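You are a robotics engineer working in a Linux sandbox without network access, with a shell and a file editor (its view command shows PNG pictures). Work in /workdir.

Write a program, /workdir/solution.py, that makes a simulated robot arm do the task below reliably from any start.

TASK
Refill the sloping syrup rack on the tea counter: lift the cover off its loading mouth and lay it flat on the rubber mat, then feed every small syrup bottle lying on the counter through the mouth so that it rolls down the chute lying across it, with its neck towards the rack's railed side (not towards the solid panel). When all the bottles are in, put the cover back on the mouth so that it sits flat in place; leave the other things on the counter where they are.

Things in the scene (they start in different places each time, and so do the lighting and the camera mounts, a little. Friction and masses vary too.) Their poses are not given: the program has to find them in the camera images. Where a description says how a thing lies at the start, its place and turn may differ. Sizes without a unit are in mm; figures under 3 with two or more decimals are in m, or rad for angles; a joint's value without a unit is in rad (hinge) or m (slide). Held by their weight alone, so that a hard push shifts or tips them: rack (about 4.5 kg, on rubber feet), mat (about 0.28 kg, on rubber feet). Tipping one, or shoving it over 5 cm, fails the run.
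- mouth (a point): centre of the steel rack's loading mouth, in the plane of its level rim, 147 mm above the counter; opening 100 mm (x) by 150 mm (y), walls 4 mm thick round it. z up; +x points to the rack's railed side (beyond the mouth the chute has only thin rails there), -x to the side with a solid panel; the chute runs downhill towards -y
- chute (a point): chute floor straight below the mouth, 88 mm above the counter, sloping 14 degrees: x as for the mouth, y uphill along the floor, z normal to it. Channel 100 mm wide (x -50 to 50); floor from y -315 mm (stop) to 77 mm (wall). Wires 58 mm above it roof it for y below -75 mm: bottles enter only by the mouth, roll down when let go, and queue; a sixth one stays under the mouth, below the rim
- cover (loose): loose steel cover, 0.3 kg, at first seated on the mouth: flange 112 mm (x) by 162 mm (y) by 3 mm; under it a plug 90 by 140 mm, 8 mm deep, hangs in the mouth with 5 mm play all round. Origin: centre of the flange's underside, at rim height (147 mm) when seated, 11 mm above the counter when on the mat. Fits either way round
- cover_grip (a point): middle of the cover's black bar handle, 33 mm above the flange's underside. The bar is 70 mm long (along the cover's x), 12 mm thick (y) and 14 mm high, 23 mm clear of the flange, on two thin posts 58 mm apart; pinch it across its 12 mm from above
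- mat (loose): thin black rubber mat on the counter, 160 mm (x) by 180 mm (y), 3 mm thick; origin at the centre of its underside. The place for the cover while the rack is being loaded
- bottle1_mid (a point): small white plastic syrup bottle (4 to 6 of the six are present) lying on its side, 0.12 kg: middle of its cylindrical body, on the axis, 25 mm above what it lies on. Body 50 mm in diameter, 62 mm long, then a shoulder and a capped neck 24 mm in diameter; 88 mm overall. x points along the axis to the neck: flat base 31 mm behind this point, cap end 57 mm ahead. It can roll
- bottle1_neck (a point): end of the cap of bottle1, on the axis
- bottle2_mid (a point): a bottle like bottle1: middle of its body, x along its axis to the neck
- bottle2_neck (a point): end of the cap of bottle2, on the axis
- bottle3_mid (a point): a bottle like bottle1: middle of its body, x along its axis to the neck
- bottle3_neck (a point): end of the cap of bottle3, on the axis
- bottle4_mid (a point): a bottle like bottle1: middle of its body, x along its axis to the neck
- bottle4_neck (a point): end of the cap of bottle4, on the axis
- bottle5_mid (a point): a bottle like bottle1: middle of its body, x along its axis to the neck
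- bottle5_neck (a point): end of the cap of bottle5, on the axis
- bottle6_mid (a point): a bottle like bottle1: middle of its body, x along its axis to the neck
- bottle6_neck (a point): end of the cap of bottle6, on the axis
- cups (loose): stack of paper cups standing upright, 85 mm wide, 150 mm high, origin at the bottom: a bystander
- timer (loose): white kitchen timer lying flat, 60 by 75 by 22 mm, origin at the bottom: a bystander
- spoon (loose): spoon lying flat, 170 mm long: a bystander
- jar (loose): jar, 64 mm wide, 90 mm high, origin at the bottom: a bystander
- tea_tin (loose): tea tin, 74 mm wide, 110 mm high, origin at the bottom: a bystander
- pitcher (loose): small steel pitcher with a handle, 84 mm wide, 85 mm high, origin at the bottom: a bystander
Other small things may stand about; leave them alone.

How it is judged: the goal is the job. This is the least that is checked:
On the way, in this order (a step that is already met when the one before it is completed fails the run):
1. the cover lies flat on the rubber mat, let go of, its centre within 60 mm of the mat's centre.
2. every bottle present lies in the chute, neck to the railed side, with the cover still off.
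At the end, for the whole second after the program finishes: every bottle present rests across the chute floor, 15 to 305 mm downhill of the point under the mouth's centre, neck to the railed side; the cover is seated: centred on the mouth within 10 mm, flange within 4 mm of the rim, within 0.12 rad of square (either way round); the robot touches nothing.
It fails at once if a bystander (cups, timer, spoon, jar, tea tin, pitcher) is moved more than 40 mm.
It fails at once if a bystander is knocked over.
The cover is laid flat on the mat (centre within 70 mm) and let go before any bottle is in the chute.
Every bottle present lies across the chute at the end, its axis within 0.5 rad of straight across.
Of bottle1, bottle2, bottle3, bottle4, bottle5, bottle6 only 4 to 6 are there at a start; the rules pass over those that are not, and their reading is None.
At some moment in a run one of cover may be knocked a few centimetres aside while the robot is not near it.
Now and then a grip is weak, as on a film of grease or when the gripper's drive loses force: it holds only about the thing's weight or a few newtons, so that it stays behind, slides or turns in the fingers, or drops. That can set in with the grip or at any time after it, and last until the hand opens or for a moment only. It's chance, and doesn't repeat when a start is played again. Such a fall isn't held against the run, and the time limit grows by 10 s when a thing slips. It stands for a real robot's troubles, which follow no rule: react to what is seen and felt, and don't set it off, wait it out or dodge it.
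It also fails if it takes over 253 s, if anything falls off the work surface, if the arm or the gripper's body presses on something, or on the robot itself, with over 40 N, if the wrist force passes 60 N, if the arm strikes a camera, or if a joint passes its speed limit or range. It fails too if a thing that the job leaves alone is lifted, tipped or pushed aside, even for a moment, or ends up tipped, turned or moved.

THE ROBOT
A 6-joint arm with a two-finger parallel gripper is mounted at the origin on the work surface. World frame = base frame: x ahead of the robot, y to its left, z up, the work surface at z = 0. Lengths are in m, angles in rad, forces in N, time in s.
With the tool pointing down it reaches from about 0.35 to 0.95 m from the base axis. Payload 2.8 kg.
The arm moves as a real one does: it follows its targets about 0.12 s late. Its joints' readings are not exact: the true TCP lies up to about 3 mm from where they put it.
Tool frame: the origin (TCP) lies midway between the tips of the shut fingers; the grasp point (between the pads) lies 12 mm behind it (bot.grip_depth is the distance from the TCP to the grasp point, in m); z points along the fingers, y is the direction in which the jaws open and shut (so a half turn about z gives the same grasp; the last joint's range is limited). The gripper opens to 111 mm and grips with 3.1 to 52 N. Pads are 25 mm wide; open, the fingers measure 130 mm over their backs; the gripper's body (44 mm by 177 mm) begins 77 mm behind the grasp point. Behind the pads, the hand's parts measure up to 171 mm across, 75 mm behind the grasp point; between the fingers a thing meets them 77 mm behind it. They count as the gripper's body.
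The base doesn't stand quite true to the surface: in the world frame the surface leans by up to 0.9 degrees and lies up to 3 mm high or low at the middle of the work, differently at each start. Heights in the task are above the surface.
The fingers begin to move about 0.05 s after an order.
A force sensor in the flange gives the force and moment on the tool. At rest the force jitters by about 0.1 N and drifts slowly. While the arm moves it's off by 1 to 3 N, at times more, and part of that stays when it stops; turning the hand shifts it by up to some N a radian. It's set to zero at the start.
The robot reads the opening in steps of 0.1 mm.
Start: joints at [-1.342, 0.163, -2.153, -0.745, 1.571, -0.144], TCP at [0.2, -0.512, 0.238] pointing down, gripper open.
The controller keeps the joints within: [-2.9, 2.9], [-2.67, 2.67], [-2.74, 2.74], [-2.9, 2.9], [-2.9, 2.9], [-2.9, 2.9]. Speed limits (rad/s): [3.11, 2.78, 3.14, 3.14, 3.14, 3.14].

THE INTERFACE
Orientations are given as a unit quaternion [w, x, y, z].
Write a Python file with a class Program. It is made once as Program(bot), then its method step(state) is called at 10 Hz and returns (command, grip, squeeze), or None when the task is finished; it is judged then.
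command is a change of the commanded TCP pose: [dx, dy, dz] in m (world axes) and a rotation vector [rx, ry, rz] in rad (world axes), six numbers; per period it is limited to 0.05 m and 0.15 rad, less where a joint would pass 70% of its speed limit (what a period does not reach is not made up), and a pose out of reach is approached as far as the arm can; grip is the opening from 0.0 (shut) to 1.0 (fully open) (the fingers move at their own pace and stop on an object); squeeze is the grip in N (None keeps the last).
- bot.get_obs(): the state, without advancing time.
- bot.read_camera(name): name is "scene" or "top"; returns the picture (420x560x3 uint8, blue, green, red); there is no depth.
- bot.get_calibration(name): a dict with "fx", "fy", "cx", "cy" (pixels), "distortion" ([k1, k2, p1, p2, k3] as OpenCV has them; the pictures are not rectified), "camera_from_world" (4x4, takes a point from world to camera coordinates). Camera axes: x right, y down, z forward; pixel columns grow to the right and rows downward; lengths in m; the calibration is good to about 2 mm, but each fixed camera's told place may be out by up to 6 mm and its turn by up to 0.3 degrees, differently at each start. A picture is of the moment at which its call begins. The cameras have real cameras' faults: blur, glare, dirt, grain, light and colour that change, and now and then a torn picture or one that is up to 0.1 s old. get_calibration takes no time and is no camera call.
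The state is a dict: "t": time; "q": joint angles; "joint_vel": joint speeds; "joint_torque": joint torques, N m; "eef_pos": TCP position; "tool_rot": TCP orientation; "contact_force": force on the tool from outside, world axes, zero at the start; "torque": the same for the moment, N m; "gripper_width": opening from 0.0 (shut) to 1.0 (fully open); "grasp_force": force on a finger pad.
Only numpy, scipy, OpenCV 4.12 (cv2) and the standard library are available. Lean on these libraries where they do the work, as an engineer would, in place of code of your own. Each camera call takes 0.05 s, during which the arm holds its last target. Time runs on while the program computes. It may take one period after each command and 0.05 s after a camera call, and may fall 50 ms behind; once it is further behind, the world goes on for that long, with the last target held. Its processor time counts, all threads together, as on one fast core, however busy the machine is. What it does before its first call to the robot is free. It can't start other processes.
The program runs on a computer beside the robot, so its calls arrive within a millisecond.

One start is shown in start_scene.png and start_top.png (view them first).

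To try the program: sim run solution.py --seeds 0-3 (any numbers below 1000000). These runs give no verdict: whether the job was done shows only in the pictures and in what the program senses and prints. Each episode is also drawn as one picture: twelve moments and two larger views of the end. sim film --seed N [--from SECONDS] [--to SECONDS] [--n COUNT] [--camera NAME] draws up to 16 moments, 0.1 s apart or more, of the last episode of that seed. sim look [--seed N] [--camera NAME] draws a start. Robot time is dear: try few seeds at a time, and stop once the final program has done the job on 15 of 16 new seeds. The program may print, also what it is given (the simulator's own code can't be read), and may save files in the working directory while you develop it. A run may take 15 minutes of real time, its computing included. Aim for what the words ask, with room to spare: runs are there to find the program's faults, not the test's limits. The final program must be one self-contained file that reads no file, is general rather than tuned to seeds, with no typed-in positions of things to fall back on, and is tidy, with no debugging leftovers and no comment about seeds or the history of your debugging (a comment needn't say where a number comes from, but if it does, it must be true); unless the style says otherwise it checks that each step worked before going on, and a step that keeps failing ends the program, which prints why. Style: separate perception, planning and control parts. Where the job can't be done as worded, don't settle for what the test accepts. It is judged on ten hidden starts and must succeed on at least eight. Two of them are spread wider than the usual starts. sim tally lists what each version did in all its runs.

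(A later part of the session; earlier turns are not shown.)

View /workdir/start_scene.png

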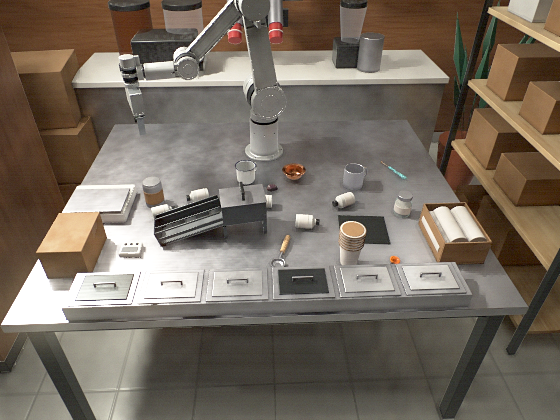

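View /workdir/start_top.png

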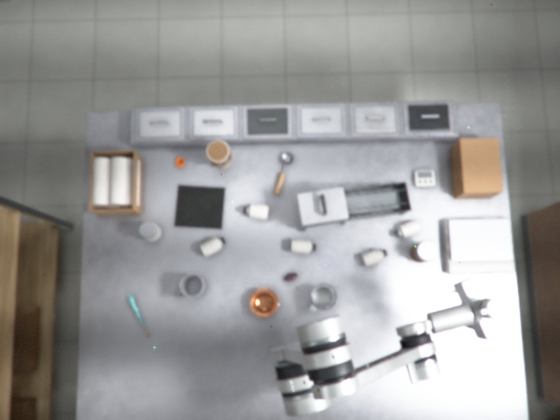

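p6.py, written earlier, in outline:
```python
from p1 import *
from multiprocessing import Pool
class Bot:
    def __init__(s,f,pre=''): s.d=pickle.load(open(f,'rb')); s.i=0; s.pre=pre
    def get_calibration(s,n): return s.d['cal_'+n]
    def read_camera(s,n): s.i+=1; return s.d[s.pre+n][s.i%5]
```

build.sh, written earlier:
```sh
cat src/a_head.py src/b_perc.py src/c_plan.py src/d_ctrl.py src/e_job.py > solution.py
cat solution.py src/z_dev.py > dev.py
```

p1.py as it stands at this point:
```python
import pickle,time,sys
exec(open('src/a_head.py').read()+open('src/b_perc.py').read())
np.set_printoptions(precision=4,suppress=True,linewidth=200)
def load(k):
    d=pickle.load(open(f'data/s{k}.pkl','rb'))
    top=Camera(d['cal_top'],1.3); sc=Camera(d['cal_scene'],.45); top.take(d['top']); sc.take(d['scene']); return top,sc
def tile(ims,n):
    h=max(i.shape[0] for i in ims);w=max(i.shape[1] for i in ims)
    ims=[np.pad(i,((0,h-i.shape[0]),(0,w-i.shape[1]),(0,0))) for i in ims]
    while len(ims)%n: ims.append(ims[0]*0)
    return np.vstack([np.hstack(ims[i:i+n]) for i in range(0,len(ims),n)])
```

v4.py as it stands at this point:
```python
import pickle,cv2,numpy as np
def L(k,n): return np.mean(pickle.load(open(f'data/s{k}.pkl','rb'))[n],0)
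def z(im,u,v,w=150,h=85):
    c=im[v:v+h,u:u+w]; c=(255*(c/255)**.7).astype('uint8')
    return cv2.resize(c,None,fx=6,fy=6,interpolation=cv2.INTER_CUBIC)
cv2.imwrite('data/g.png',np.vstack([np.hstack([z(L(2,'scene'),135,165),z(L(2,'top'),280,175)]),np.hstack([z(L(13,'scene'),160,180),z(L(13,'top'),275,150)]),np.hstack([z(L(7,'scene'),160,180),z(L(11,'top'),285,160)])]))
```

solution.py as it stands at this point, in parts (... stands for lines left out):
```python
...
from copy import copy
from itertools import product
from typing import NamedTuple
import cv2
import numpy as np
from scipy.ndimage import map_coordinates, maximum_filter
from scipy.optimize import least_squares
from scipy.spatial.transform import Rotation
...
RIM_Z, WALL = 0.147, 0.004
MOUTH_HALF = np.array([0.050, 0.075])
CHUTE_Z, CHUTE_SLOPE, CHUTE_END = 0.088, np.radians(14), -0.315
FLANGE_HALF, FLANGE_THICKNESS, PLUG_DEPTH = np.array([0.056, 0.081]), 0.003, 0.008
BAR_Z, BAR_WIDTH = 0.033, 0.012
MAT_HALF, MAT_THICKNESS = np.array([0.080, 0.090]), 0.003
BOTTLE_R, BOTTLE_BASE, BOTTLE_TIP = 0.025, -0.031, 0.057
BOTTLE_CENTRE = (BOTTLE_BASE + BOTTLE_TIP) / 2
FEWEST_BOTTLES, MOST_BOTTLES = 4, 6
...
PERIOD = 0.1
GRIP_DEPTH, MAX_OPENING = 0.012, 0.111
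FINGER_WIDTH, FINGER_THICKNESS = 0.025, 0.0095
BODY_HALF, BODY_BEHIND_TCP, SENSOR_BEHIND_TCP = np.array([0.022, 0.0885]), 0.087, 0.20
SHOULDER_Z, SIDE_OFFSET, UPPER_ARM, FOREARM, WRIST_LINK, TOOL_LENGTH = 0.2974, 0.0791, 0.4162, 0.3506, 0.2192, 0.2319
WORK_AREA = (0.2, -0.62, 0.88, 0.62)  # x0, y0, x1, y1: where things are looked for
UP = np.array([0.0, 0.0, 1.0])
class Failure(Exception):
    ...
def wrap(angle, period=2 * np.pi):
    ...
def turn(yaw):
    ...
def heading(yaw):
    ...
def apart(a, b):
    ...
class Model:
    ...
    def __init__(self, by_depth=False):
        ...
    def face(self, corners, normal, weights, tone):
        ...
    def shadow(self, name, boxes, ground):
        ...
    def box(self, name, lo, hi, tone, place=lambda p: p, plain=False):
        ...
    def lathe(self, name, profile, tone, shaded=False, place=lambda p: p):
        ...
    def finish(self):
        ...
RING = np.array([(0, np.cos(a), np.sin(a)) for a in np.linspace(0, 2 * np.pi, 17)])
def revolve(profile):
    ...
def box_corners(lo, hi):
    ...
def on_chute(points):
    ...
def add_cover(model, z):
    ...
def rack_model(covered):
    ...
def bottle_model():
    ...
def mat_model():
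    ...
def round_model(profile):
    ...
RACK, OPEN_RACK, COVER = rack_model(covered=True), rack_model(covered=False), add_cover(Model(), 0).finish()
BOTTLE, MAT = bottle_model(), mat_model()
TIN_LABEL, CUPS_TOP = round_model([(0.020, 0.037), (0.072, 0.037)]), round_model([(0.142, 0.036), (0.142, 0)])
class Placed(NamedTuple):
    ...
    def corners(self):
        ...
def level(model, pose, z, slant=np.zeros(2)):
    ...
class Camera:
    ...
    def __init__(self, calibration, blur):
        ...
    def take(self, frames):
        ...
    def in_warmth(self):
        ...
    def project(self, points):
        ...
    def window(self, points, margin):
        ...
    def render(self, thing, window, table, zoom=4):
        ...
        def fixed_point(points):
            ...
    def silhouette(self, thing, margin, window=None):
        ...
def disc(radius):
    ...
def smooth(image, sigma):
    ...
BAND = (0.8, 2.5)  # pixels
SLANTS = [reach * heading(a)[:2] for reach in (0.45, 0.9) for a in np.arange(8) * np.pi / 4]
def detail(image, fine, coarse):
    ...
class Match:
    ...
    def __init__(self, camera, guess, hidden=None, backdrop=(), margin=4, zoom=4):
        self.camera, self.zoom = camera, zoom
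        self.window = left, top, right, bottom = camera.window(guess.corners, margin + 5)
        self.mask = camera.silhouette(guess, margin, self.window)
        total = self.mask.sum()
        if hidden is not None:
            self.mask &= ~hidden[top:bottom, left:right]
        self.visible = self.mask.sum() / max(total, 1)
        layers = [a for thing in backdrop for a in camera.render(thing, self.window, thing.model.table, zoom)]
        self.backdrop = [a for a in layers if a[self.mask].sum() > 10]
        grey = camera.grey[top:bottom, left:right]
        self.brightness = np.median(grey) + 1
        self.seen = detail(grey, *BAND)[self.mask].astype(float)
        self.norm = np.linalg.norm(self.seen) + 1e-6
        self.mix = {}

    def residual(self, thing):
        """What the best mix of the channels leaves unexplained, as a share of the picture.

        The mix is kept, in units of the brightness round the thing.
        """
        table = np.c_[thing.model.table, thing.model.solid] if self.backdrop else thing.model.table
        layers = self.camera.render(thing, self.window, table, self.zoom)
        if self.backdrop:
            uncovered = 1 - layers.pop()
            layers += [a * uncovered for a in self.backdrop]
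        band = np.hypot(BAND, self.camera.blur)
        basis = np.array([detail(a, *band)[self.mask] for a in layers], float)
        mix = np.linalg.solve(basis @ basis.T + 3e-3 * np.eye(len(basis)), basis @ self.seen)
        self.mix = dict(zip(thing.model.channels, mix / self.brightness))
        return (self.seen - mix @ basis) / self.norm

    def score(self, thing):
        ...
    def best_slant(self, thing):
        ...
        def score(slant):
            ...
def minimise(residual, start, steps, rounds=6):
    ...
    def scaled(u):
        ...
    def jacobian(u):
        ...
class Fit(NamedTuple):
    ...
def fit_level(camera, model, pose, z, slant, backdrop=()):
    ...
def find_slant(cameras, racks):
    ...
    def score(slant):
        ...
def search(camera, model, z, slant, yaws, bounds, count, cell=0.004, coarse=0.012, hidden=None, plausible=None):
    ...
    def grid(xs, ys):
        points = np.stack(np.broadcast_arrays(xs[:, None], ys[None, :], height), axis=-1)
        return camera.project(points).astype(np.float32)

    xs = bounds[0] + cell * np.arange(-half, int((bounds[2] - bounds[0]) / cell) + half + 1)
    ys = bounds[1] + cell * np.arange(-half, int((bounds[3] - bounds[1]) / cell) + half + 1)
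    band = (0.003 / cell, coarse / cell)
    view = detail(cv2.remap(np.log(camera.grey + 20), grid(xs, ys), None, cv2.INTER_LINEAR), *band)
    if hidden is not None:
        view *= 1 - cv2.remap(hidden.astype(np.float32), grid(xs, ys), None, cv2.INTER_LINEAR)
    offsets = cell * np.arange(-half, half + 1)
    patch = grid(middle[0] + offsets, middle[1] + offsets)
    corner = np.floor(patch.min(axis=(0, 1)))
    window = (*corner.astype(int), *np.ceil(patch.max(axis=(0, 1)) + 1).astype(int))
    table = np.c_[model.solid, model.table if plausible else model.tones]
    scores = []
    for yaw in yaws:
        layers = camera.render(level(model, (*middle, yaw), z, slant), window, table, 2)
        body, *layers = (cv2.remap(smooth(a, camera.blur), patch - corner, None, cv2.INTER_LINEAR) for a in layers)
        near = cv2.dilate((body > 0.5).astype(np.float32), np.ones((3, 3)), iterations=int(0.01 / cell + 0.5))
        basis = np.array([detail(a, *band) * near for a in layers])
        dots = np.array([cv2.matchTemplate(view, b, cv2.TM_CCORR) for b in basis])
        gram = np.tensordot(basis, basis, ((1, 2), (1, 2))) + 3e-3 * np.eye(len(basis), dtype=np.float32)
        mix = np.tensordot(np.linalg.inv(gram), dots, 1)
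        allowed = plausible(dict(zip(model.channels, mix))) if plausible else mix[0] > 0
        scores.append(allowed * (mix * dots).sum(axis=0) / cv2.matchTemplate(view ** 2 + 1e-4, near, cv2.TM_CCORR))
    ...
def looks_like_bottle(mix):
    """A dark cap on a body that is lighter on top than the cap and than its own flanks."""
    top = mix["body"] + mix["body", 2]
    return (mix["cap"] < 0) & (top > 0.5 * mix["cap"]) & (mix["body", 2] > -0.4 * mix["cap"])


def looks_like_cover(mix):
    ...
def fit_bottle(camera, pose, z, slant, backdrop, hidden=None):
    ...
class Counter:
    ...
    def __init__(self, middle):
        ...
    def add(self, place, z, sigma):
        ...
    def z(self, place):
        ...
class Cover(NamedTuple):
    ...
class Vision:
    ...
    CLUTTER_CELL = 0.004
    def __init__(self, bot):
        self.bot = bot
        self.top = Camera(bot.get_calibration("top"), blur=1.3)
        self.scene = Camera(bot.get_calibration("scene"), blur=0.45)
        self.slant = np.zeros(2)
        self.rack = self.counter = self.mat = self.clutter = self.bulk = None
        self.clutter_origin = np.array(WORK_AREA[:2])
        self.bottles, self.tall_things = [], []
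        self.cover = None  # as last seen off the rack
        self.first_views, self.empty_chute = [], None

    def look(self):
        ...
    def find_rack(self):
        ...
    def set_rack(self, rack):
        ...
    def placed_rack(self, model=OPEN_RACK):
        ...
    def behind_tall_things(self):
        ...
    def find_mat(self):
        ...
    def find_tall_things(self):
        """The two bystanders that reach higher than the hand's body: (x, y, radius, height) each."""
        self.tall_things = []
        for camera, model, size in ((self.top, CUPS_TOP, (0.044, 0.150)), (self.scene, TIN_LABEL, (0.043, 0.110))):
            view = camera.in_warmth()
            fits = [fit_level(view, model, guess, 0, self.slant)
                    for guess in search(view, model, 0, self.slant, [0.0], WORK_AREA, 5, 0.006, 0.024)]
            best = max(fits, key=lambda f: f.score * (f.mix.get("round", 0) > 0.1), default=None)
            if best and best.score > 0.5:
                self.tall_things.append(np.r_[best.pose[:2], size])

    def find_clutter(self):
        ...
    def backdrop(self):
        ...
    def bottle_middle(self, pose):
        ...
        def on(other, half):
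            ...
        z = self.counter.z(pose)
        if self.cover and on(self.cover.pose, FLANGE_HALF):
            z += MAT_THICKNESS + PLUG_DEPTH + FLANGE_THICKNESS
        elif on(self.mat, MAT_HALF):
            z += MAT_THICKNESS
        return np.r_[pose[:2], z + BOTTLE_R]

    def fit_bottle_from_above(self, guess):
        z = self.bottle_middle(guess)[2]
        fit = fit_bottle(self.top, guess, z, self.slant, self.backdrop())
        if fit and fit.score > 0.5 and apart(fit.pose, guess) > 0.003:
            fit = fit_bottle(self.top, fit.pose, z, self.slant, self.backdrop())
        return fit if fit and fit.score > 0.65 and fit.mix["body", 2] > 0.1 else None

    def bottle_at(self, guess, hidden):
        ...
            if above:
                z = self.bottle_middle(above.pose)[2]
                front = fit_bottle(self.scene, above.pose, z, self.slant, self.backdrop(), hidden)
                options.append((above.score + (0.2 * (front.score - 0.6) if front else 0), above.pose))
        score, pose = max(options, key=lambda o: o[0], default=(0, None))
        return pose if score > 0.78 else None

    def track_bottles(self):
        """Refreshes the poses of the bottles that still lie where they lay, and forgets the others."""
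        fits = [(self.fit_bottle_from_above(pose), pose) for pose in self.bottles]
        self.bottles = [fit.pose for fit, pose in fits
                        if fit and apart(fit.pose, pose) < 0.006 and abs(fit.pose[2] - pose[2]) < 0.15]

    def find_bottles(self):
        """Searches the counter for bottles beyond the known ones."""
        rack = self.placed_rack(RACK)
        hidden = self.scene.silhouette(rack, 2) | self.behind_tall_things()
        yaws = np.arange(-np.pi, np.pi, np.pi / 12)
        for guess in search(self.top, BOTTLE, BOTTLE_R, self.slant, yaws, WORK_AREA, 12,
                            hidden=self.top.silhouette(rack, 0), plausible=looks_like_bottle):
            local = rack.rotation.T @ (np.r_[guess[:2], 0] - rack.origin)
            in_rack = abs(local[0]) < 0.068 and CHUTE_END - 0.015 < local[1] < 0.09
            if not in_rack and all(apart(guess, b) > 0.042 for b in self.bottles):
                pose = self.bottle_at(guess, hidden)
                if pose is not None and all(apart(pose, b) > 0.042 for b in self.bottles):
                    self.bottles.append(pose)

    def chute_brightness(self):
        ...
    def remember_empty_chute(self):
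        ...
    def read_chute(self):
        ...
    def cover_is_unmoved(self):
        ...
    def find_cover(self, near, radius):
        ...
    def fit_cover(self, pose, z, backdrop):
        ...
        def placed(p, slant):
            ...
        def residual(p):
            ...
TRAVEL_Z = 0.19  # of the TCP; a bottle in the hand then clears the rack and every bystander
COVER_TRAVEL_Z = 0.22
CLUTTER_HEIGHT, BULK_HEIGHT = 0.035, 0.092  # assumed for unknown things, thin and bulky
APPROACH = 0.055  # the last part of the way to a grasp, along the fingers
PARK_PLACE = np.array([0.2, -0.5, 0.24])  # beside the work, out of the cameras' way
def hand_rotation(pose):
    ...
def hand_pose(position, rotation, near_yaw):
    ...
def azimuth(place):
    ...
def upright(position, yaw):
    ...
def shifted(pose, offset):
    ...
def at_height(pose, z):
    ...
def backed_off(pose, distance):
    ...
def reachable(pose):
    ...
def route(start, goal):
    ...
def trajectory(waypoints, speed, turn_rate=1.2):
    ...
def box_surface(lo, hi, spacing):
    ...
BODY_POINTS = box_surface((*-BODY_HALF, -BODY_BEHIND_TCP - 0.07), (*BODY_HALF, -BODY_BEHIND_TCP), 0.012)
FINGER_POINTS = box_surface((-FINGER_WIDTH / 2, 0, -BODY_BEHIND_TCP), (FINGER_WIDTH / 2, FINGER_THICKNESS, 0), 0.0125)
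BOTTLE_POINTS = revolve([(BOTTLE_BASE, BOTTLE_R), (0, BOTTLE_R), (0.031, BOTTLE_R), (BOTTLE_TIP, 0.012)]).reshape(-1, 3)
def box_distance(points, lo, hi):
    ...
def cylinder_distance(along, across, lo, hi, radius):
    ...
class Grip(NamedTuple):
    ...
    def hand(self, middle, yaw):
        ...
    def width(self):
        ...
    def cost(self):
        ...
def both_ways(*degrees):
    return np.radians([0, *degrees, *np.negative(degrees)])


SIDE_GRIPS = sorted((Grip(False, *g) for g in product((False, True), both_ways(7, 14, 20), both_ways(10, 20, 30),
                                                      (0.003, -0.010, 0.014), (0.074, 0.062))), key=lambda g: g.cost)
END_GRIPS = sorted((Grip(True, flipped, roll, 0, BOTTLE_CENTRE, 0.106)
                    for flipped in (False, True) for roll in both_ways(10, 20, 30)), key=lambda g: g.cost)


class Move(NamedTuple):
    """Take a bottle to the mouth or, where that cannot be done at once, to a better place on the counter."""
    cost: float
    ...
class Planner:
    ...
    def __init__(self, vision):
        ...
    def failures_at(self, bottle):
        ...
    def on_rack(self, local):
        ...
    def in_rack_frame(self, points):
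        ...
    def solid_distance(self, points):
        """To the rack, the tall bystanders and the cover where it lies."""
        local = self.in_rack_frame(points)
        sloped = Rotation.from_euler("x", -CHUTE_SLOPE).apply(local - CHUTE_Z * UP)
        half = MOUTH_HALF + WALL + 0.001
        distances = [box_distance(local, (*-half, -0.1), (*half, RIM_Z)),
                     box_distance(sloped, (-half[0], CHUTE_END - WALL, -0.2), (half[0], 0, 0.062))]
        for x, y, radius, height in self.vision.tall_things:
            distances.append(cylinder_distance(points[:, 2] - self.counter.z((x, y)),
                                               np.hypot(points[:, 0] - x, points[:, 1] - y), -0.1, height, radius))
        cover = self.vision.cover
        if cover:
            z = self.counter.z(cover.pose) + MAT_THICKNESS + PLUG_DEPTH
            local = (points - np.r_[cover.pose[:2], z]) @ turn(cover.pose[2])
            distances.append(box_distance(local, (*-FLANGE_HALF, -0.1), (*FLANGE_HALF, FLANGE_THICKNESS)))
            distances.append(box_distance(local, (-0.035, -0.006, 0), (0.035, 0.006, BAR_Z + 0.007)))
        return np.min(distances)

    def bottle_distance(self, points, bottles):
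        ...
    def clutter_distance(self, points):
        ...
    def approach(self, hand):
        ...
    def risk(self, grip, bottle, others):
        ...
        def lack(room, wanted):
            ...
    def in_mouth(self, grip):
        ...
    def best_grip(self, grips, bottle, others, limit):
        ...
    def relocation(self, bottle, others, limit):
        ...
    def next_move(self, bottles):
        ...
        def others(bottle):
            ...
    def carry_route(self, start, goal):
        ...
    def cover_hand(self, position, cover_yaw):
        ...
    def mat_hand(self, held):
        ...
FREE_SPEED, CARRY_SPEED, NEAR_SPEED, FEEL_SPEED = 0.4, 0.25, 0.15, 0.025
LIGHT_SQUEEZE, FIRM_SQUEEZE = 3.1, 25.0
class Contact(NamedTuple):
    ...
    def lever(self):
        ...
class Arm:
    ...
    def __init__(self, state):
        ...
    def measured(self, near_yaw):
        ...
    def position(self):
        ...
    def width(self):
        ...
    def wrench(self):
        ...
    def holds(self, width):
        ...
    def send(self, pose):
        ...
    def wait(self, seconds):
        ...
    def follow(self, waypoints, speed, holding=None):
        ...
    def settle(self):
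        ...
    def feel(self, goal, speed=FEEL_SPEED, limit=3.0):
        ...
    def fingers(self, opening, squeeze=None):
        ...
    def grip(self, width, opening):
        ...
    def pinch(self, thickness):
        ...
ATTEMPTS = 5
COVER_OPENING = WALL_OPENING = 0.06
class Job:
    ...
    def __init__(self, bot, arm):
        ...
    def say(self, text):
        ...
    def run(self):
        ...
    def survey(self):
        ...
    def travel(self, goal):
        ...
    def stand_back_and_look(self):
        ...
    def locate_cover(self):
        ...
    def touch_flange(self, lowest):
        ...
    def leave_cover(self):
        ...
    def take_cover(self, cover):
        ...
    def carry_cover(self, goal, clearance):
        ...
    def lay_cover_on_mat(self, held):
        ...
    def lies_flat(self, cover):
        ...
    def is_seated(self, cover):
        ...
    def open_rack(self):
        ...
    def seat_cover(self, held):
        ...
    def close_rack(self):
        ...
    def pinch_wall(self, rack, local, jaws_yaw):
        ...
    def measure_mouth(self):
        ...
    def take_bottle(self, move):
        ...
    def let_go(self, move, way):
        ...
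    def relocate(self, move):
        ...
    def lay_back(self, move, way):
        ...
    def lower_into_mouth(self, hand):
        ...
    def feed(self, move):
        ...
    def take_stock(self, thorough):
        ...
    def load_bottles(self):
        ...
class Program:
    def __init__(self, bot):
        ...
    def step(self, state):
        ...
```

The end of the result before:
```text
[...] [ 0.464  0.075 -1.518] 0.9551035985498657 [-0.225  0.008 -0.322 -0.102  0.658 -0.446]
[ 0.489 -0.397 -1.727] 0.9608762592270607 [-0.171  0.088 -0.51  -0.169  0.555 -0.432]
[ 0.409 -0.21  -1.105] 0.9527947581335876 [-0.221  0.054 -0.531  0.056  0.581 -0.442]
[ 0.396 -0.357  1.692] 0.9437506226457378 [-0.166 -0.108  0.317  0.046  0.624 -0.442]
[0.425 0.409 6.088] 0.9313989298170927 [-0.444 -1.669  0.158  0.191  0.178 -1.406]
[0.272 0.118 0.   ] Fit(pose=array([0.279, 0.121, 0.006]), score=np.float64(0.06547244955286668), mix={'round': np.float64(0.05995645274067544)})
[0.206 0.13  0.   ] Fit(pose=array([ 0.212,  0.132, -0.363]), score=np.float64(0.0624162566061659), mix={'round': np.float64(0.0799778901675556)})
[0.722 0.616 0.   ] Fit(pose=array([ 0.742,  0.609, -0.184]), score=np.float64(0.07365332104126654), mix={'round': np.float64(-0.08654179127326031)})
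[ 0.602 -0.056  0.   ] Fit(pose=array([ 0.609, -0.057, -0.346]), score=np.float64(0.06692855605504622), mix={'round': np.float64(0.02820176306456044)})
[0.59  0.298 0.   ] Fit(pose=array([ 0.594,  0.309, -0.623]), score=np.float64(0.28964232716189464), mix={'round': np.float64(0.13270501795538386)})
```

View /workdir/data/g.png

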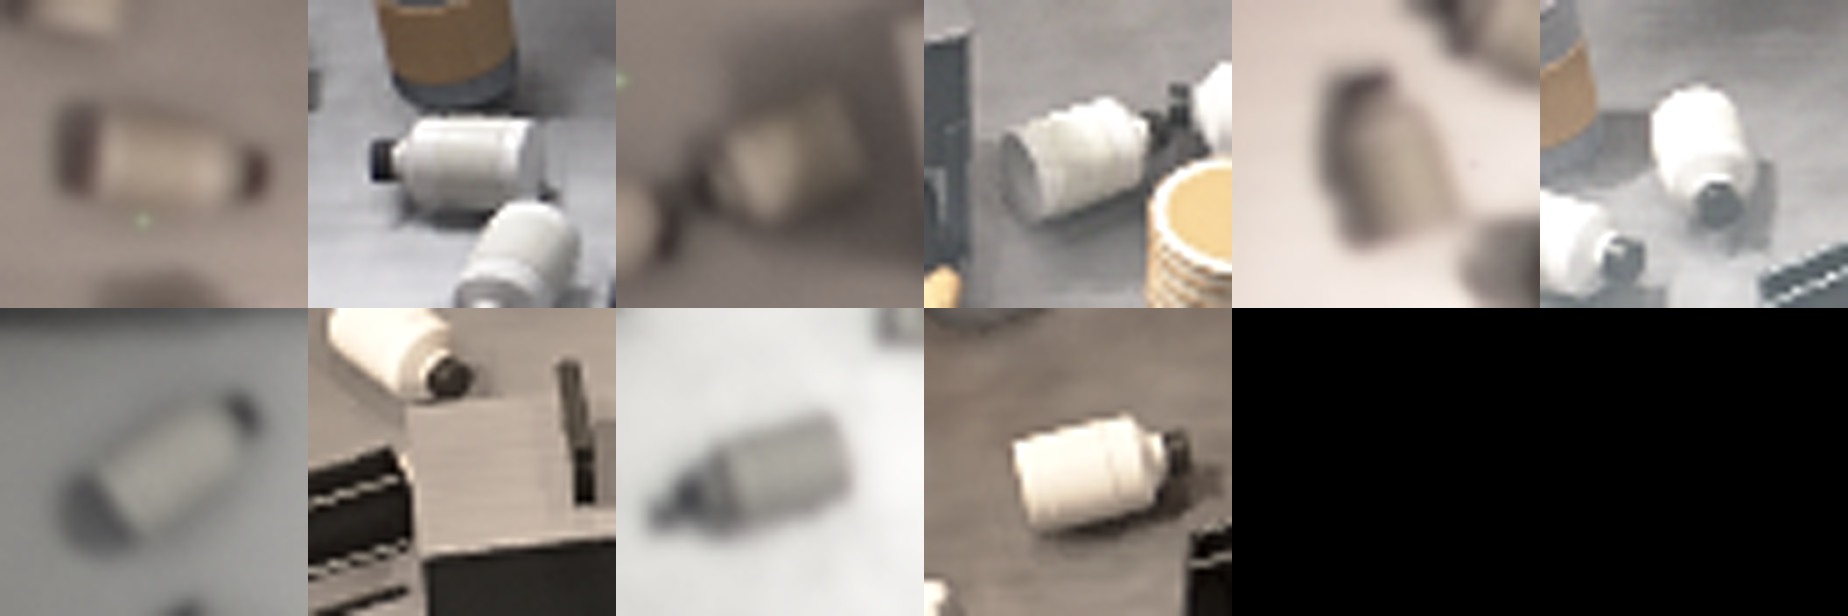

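```bash
cd /workdir; export OMP_NUM_THREADS=1; python3 - <<'E'
def rep(a,b,n=1):
    global s
    assert s.count(a)>=1,a
    s=s.replace(a,b)
s=open('src/b_perc.py').read()
rep('''        self.norm = np.linalg.norm(self.seen) + 1e-6
        self.mix = {}
''','''        self.norm = np.linalg.norm(self.explain(self.backdrop)[1] if self.backdrop else self.seen) + 1e-6
        self.mix = {}

    def explain(self, layers):
        """The mix of the layers that comes nearest to the picture, and what it leaves over."""
        band = np.hypot(BAND, self.camera.blur)
        basis = np.array([detail(a, *band)[self.mask] for a in layers], float)
        mix = np.linalg.solve(basis @ basis.T + 3e-3 * np.eye(len(basis)), basis @ self.seen)
        return mix, self.seen - mix @ basis
''')
rep('''        band = np.hypot(BAND, self.camera.blur)
        basis = np.array([detail(a, *band)[self.mask] for a in layers], float)
        mix = np.linalg.solve(basis @ basis.T + 3e-3 * np.eye(len(basis)), basis @ self.seen)
        self.mix = dict(zip(thing.model.channels, mix / self.brightness))
        return (self.seen - mix @ basis) / self.norm
''','''        mix, left_over = self.explain(layers)
        self.mix = dict(zip(thing.model.channels, mix / self.brightness))
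        return left_over / self.norm
''')
rep('"""What the best mix of the channels leaves unexplained, as a share of the picture.','"""What the thing leaves unexplained, as a share of what the backdrop alone leaves.')
rep('''    """A dark cap on a body that is lighter on top than the cap and than its own flanks."""
    top = mix["body"] + mix["body", 2]
    return (mix["cap"] < 0) & (top > 0.5 * mix["cap"]) & (mix["body", 2] > -0.4 * mix["cap"])
''','''    """A dark cap on a lighter body, which shows by its round shading or, in glare, by being dull."""
    cap, top = mix["cap"], mix["body"] + mix["body", 2]
    return (cap < -0.1) & (top > 0.75 * cap) & ((mix["body", 2] > -0.25 * cap) | (top < 0.25 * cap))
''')
rep("view ** 2 + 1e-4","view ** 2 + 3e-4")
rep("WORK_AREA, 5, 0.006, 0.024)","WORK_AREA, 8, 0.006, 0.024)")
a=s.index('    def fit_bottle_from_above'); b=s.index('    def track_bottles')
s=s[:a]+'''    def fit_bottle_from_above(self, pose):
        z = self.bottle_middle(pose)[2]
        for _ in range(3):
            fit = fit_bottle(self.top, pose, z, self.slant, self.backdrop())
            if fit.score < 0.45 or apart(fit.pose, pose) < 0.002:
                break
            pose = fit.pose
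        return fit if fit.score > 0.6 and looks_like_bottle(fit.mix) else None

    def bottle_at(self, guess, hidden):
        """Tries a bottle both ways round near a guess. The scene camera has a say where it sees the place."""
        z, options = self.bottle_middle(guess)[2], []
        match = Match(self.top, level(BOTTLE, guess, z), None, self.backdrop(), margin=7, zoom=2)
        offsets = np.array(list(product((-0.008, -0.003, 0.002, 0.007, 0.012), (-0.004, 0, 0.004), (0,))))
        for yaw in (0, np.pi):
            start = max(guess + offsets @ turn(guess[2]).T + (0, 0, yaw),
                        key=lambda p: match.score(level(BOTTLE, p, z, self.slant)) + 0.2 * looks_like_bottle(match.mix))
            above = self.fit_bottle_from_above(start)
            if above:
                front = fit_bottle(self.scene, above.pose, z, self.slant, self.backdrop(), hidden)
                options.append((above.score + (0.3 * (front.score - 0.55) if front else 0), above.pose, above, front))
        self.seen.append((guess, sorted(options,key=lambda o:-o[0])))
        score, pose, *_ = max(options, key=lambda o: o[0], default=(0, None))
        return pose if score > 0.76 else None

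'''+s[b:]
rep("WORK_AREA, 12,","WORK_AREA, 14,")
rep("        self.first_views, self.empty_chute = [], None\n","        self.first_views, self.empty_chute = [], None\n        self.seen = []\n")
open('src/b_perc.py','w').write(s)
s=open('src/c_plan.py').read()
rep('''        distances = [box_distance(local, (*-half, -0.1), (*half, RIM_Z)),
                     box_distance(sloped, (-half[0], CHUTE_END - WALL, -0.2), (half[0], 0, 0.062))]
''','''        distances = [box_distance(local, (*-half, 0.063), (*half, RIM_Z)),
                     box_distance(np.c_[np.abs(local[:, :2]), local[:, 2]], (*(half - 0.013), -0.1), (*half, 0.07)),
                     box_distance(sloped, (-half[0], CHUTE_END - WALL, -0.016), (half[0], 0, 0.062))]
''')
rep("for roll in both_ways(10, 20, 30)), key","for roll in both_ways(8, 15, 21, 27)), key")
open('src/c_plan.py','w').write(s)
E
sh build.sh; cat > p11.py <<'E'
from p6 import *
exec(open('solution.py').read())
np.set_printoptions(precision=2,suppress=True,linewidth=200)
def one(k):
    v=Vision(Bot(f'data/s{k}.pkl')); v.look(); assert v.find_rack(),k; assert v.find_mat(),k; v.find_tall_things(); t=time.process_time(); v.find_bottles(); t=time.process_time()-t
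    c=v.find_cover(v.rack,.09)
    o=f'{k} n={len(v.bottles)} tall={len(v.tall_things)} {t:.1f}s {"" if c else "NOCOVER"} ranks {[i for i,(g,op) in enumerate(v.seen) if op and op[0][0]>.76]}\n'
    for g,op in v.seen:
        if op and (op[0][0]<.87 or (len(op)>1 and op[0][0]-op[1][0]<.08 and abs(wrap(op[0][1][2]-op[1][1][2]))>1)):
            o+='     '+' | '.join(f'{s:.2f} {p} top {a.score:.2f} sc {f.score if f else -1:.2f} {np.array(list(a.mix.values()))}' for s,p,a,f in op)+'\n'
    return o
print(''.join(Pool(4).map(one,range(46))))
E
python3 p11.py
```

```text
0 n=4 tall=2 4.0s  ranks [0, 1, 2, 3]
     0.49 [0.36 0.02 3.17] top 0.66 sc 0.00 [-0.16 -0.03 -0.69  0.04 -0.01 -0.15]
     0.51 [ 0.74  0.14 -1.93] top 0.67 sc 0.01 [-3.21 -0.19  1.06 -0.02  0.16 -0.2 ]
1 n=6 tall=2 4.8s NOCOVER ranks [0, 1, 2, 3, 4, 5]
2 n=5 tall=2 5.0s NOCOVER ranks [0, 1, 2, 3, 4]
     0.94 [0.42 0.09 0.69] top 0.94 sc -1.00 [-0.27  0.03  0.26  0.28  0.6  -0.52] | 0.90 [0.43 0.1  3.81] top 0.84 sc 0.75 [-0.35 -0.13  0.54 -0.08  0.76 -0.35]
3 n=4 tall=2 4.1s  ranks [0, 1, 2, 3]
4 n=4 tall=2 4.3s  ranks [0, 1, 2, 3]
     0.51 [ 0.68 -0.43  1.88] top 0.61 sc 0.23 [-0.28 -0.14  0.84  0.45  0.28 -0.18]
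5 n=6 tall=2 4.4s  ranks [0, 1, 2, 3, 4, 5]
     0.51 [ 0.35 -0.59  1.58] top 0.63 sc 0.17 [-0.15  0.11  0.15  0.14  0.09 -0.16]
     0.46 [0.83 0.15 1.66] top 0.62 sc 0.00 [-0.11  0.87 -0.59 -0.71 -0.95 -0.26]
6 n=6 tall=2 5.2s NOCOVER ranks [0, 1, 2, 3, 4, 5]
     0.89 [ 0.47 -0.08  1.77] top 0.89 sc -1.00 [-0.13 -0.76  0.35  0.04  1.49 -0.66] | 0.81 [ 0.47 -0.07  4.93] top 0.81 sc -1.00 [-0.19 -0.8   0.8  -0.23  1.28 -0.6 ]
     0.47 [0.84 0.1  4.72] top 0.63 sc 0.02 [-0.46  1.02 -0.63  1.2  -1.29 -0.4 ]
     0.46 [ 0.34 -0.58  1.59] top 0.62 sc 0.00 [-0.26 -0.98  0.73 -0.29  1.31 -0.3 ]
     0.52 [ 0.6  -0.48  2.12] top 0.61 sc 0.25 [-0.38 -1.05  0.95 -0.06  1.25 -0.17]
7 n=4 tall=2 3.5s  ranks [0, 1, 2, 3]
     0.52 [ 0.34 -0.58  1.53] top 0.63 sc 0.20 [-0.13  0.15  0.26  0.13  0.15 -0.19]
     0.49 [0.82 0.04 1.58] top 0.64 sc 0.02 [-0.19  0.83 -0.66 -0.61 -0.92 -0.32]
8 n=6 tall=2 4.2s  ranks [0, 1, 2, 3, 4, 5]
9 n=5 tall=2 4.7s  ranks [0, 1, 2, 3, 4]
10 n=4 tall=2 4.7s NOCOVER ranks [0, 1, 2, 3]
     0.67 [ 0.26 -0.61  1.87] top 0.65 sc 0.62 [-0.19  0.23 -0.65 -0.06  0.12 -0.23]
     0.49 [0.83 0.13 1.65] top 0.60 sc 0.19 [-0.17  0.83 -0.65 -0.59 -0.91 -0.3 ] | 0.48 [ 0.83  0.13 -1.54] top 0.61 sc 0.13 [-0.2   0.83 -0.54  0.6  -1.   -0.26]
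     0.56 [ 0.83  0.09 -1.57] top 0.62 sc 0.34 [-0.16  0.78 -0.49  0.57 -0.93 -0.22]
11 n=5 tall=2 3.9s  ranks [0, 1, 2, 3, 4]
     0.86 [ 0.46 -0.11  0.36] top 0.86 sc -1.00 [-0.11 -0.08 -0.31  0.06  0.41 -0.26]
12 n=5 tall=2 4.4s  ranks [0, 1, 2, 3, 4]
     0.67 [ 0.35 -0.42  1.28] top 0.67 sc -1.00 [-0.29 -0.05 -0.75  0.05  0.13 -0.39]
     0.54 [ 0.83 -0.49  1.54] top 0.62 sc 0.27 [-0.23  1.07 -0.73 -0.78 -1.25 -0.29]
     0.45 [ 0.31 -0.    1.35] top 0.61 sc 0.00 [-0.1  -0.04 -0.43  0.19 -0.14 -0.53]
13 n=4 tall=2 4.6s  ranks [0, 1, 2, 3]
     0.49 [ 0.83 -0.54  1.61] top 0.63 sc 0.11 [-0.49  0.88 -0.99 -1.01 -1.09 -0.78]
     0.51 [ 0.83  0.08 -1.59] top 0.63 sc 0.15 [-0.34  0.7  -0.72  0.86 -0.87 -0.54]
     0.49 [0.83 0.12 4.68] top 0.62 sc 0.10 [-0.39  0.74 -0.83  0.93 -0.95 -0.6 ]
14 n=5 tall=2 4.0s NOCOVER ranks [0, 1, 2, 3, 4]
15 n=5 tall=2 4.7s  ranks [0, 1, 2, 3, 4]
     0.50 [ 0.34 -0.58  1.55] top 0.61 sc 0.17 [-0.35 -0.61  0.54  0.15  0.76 -0.28]
16 n=5 tall=2 4.1s NOCOVER ranks [0, 1, 2, 3, 4]
     0.87 [ 0.54 -0.38 -0.95] top 0.95 sc 0.26 [-0.2  -0.06 -0.06  0.27  0.55 -0.52]
     0.46 [0.84 0.16 1.62] top 0.60 sc 0.08 [-0.4   0.63 -0.61 -0.86 -0.93 -0.45]
17 n=6 tall=2 4.0s  ranks [0, 1, 2, 3, 4, 5]
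     0.44 [ 0.37 -0.55 -3.13] top 0.61 sc 0.00 [-0.29 -0.66  0.28  0.34  0.63 -0.15]
     0.48 [0.82 0.13 4.72] top 0.60 sc 0.14 [-0.2   0.93 -0.73  0.66 -1.06 -0.37]
     0.46 [ 0.82  0.06 -1.56] top 0.61 sc 0.04 [-0.2   0.89 -0.73  0.6  -1.01 -0.35]
18 n=5 tall=2 4.6s  ranks [0, 1, 2, 3, 4]
     0.48 [0.83 0.12 4.72] top 0.62 sc 0.06 [-0.19  1.03 -0.74  0.69 -1.11 -0.32]
     0.50 [ 0.82 -0.49  1.55] top 0.61 sc 0.17 [-0.23  1.01 -0.7  -0.69 -1.23 -0.31]
     0.52 [0.82 0.08 4.72] top 0.61 sc 0.25 [-0.21  0.85 -0.52  0.63 -0.98 -0.22]
19 n=4 tall=2 4.1s  ranks [0, 1, 2, 3]
     0.45 [ 0.36 -0.56 -3.16] top 0.62 sc 0.00 [-0.31 -0.58  0.33  0.25  0.56 -0.14]
     0.55 [ 0.35 -0.59  1.66] top 0.64 sc 0.24 [-0.28 -0.08  0.21  0.23  0.15 -0.42]
     0.53 [0.83 0.07 4.73] top 0.62 sc 0.25 [-0.16  0.85 -0.59  0.55 -0.97 -0.31]
20 n=4 tall=1 3.9s  ranks [0, 1, 2, 3]
     0.52 [ 0.48 -0.52 -3.17] top 0.67 sc 0.03 [-0.24  0.69 -0.61  0.42 -0.8  -0.36]
     0.49 [0.83 0.06 1.59] top 0.61 sc 0.15 [-0.26  0.72 -0.54 -0.8  -0.96 -0.37] | 0.45 [0.83 0.07 4.7 ] top 0.61 sc 0.00 [-0.21  0.84 -0.59  0.72 -1.07 -0.33]
21 n=6 tall=2 4.3s  ranks [0, 1, 2, 3, 4, 5]
     0.86 [ 0.53 -0.18  1.64] top 0.86 sc -1.00 [-0.35 -0.27 -0.05 -0.32  0.55 -0.57]
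     0.86 [ 0.43 -0.08 -0.3 ] top 0.86 sc -1.00 [-0.27 -0.32 -0.03  0.22  0.46 -0.63]
     0.49 [ 0.35 -0.58  1.56] top 0.64 sc 0.08 [-0.28 -0.43  0.6   0.27  0.66 -0.2 ]
22 n=6 tall=2 4.8s  ranks [0, 1, 2, 3, 4, 5]
     0.48 [0.83 0.07 1.56] top 0.60 sc 0.13 [-0.18  0.95 -0.71 -0.66 -1.03 -0.32]
23 n=6 tall=2 4.3s  ranks [0, 1, 2, 3, 4, 5]
     0.49 [ 0.85  0.58 -1.51] top 0.64 sc 0.02 [-0.53 -0.45  0.11  0.28  0.42 -0.28]
24 n=4 tall=2 4.1s NOCOVER ranks [0, 1, 2, 3]
     0.64 [ 0.73  0.27 -1.67] top 0.71 sc 0.30 [-4.8  -0.12  1.04  0.03  0.13 -0.22]
     0.54 [ 0.46 -0.51 -2.93] top 0.63 sc 0.24 [-0.43 -0.4  -0.08 -0.33  0.05 -0.53]
25 n=6 tall=2 3.5s  ranks [0, 1, 2, 3, 4, 5]
26 n=4 tall=2 4.2s  ranks [0, 1, 2, 3]
     0.58 [ 0.34 -0.58  1.59] top 0.60 sc 0.48 [-0.3   0.05  0.46  0.2   0.27 -0.26]
27 n=4 tall=2 3.5s  ranks [0, 1, 2, 3]
     0.49 [ 0.34 -0.59  1.59] top 0.63 sc 0.08 [-0.17  0.04  0.18  0.21  0.09 -0.31]
28 n=4 tall=2 4.3s  ranks [0, 1, 2, 3]
     0.63 [ 0.38 -0.45 -0.1 ] top 0.63 sc -1.00 [-0.22 -0.44  0.01 -0.18  0.43 -0.26]
     0.51 [ 0.35 -0.59  1.55] top 0.61 sc 0.22 [-0.11 -0.08  0.28  0.05  0.18 -0.24]
29 n=5 tall=2 4.7s  ranks [0, 1, 2, 3, 4]
     0.81 [ 0.54 -0.33 -0.25] top 0.93 sc 0.14 [-0.28 -0.23 -0.02  0.47  0.67 -0.38] | 0.79 [ 0.54 -0.33  2.89] top 0.74 sc 0.73 [-0.18 -0.14 -0.48 -0.36  0.68 -0.17]
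     0.93 [ 0.53 -0.08  0.94] top 0.93 sc -1.00 [-0.24 -0.26  0.16 -0.07  0.79 -0.55] | 0.85 [ 0.53 -0.08  4.05] top 0.85 sc -1.00 [-0.26 -0.29  0.05  0.05  0.85 -0.47]
     0.50 [0.84 0.11 1.59] top 0.62 sc 0.13 [-0.4   0.77 -0.8  -0.83 -0.97 -0.56]
30 n=4 tall=2 4.0s  ranks [0, 1, 2, 3]
     0.56 [ 0.35 -0.58  1.56] top 0.62 sc 0.37 [-0.17  0.17  0.13  0.11  0.08 -0.26]
     0.44 [ 0.83 -0.47  1.55] top 0.61 sc 0.00 [-0.13  0.75 -0.58 -0.52 -0.83 -0.29]
     0.64 [ 0.58 -0.46  1.55] top 0.66 sc 0.49 [-0.31 -0.25  0.04  0.18  0.18 -0.6 ]
31 n=4 tall=2 5.2s  ranks [0, 1, 2, 3]
     0.55 [ 0.82 -0.56  1.62] top 0.66 sc 0.20 [-0.66  1.23 -1.4  -1.24 -1.81 -1.1 ]
     0.65 [ 0.37 -0.44  2.91] top 0.65 sc -1.00 [-0.49 -0.32 -0.39  0.06  0.35 -0.34]
     0.56 [ 0.45 -0.55  0.09] top 0.73 sc 0.00 [-0.24 -0.29 -0.11 -0.42  0.1  -0.39] | 0.51 [ 0.47 -0.56 -3.3 ] top 0.67 sc 0.00 [-0.34 -0.44  0.12  0.32  0.45 -0.19]
32 n=4 tall=2 4.1s  ranks [0, 1, 2, 3]
     0.86 [ 0.4  -0.38  1.34] top 0.86 sc 0.54 [-0.24  0.03 -0.28  0.13  0.66 -0.3 ]
33 n=4 tall=2 4.4s NOCOVER ranks [0, 1, 2, 3]
     0.85 [ 0.53  0.29 -1.77] top 0.81 sc 0.68 [-0.22 -0.11  0.15 -0.14  0.58 -0.52] | 0.61 [0.53 0.29 1.39] top 0.76 sc 0.06 [-0.34 -0.01 -0.18  0.14  0.39 -0.36]
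     0.70 [0.56 0.18 2.  ] top 0.69 sc 0.57 [-0.36 -0.13 -0.32  0.1   0.53 -0.53]
     0.53 [ 0.84 -0.48  1.54] top 0.63 sc 0.21 [-0.14  0.77 -0.59 -0.54 -0.85 -0.27]
34 n=6 tall=2 4.3s  ranks [0, 1, 2, 3, 4, 5]
     0.44 [ 0.83  0.06 -1.54] top 0.60 sc 0.00 [-0.43  0.77 -0.44  0.8  -0.96 -0.26]
35 n=5 tall=1 4.9s NOCOVER ranks [0, 1, 2, 3, 9]
     0.46 [ 0.76  0.47 -1.64] top 0.63 sc 0.00 [-0.14  0.13 -0.84  0.08 -0.32 -0.33]
     0.47 [ 0.71  0.45 -0.29] top 0.63 sc 0.00 [-0.2  -0.19 -0.33 -0.04  0.17 -0.66]
     0.52 [0.82 0.13 1.62] top 0.64 sc 0.15 [-0.32  0.58 -0.66 -0.84 -0.74 -0.5 ]
36 n=4 tall=2 4.5s  ranks [0, 1, 2, 3]
37 n=6 tall=2 4.0s NOCOVER ranks [0, 1, 2, 3, 4, 5]
     0.45 [0.83 0.15 1.62] top 0.62 sc 0.01 [-0.56  0.52 -0.61 -0.98 -0.77 -0.51]
     0.46 [ 0.83  0.13 -1.58] top 0.62 sc 0.01 [-0.38  0.79 -0.48  1.   -0.9  -0.27]
38 n=4 tall=2 4.3s  ranks [0, 1, 2, 3]
39 n=4 tall=2 4.0s  ranks [0, 1, 3, 5]
     0.49 [0.84 0.13 1.57] top 0.60 sc 0.18 [-0.12  0.83 -0.62 -0.57 -0.95 -0.33]
40 n=6 tall=2 4.4s NOCOVER ranks [0, 1, 2, 3, 4, 5]
     0.89 [ 0.44 -0.16  1.28] top 0.89 sc -1.00 [-0.13 -0.05 -0.04  0.08  0.59 -0.41] | 0.84 [ 0.44 -0.15  4.47] top 0.84 sc -1.00 [-0.18 -0.02  0.5  -0.02  0.37 -0.36]
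     0.85 [ 0.44 -0.02  0.27] top 0.85 sc -1.00 [-0.3   0.02 -0.53  0.25  0.37 -0.45] | 0.74 [ 0.45 -0.01  3.38] top 0.74 sc -1.00 [-0.36  0.07  0.34 -0.15  0.28 -0.23]
     0.54 [0.84 0.08 4.71] top 0.65 sc 0.21 [-0.37  0.96 -0.54  0.96 -1.04 -0.23]
41 n=5 tall=2 4.1s  ranks [0, 1, 2, 3, 4]
     0.84 [ 0.38 -0.39 -1.06] top 0.83 sc 0.57 [-0.13 -0.14 -0.03 -0.17  0.53 -0.42]
42 n=6 tall=2 4.6s  ranks [0, 1, 2, 3, 4, 5]
     0.62 [ 0.34 -0.59  1.58] top 0.71 sc 0.24 [-0.15  0.24  0.18  0.2   0.11 -0.18]
     0.57 [0.83 0.15 4.73] top 0.63 sc 0.35 [-0.15  0.9  -0.71  0.61 -1.03 -0.32]
43 n=5 tall=2 4.4s  ranks [0, 1, 2, 3, 4]
     0.54 [ 0.34 -0.58  1.63] top 0.64 sc 0.21 [-0.35 -0.01  0.26  0.24  0.23 -0.17]
44 n=5 tall=2 4.1s  ranks [0, 1, 2, 3, 4]
     0.53 [ 0.42 -0.29 -2.25] top 0.62 sc 0.26 [-0.15 -0.22 -0.01  0.11  0.22 -0.61]
45 n=4 tall=2 5.0s  ranks [0, 1, 2, 3]
     0.63 [ 0.35 -0.58  1.61] top 0.67 sc 0.44 [-0.27 -0.07  0.29  0.27  0.22 -0.18]
     0.51 [ 0.2  -0.51  1.84] top 0.67 sc 0.00 [-0.11  0.67 -0.2   0.47 -0.77 -0.22]
     0.65 [ 0.4  -0.44  4.01] top 0.65 sc -1.00 [-0.28 -0.44 -0.04  0.16  0.46 -0.23] | 0.63 [ 0.4  -0.45  1.1 ] top 0.63 sc -1.00 [-0.21 -0.41 -0.16 -0.12  0.45 -0.16]
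```

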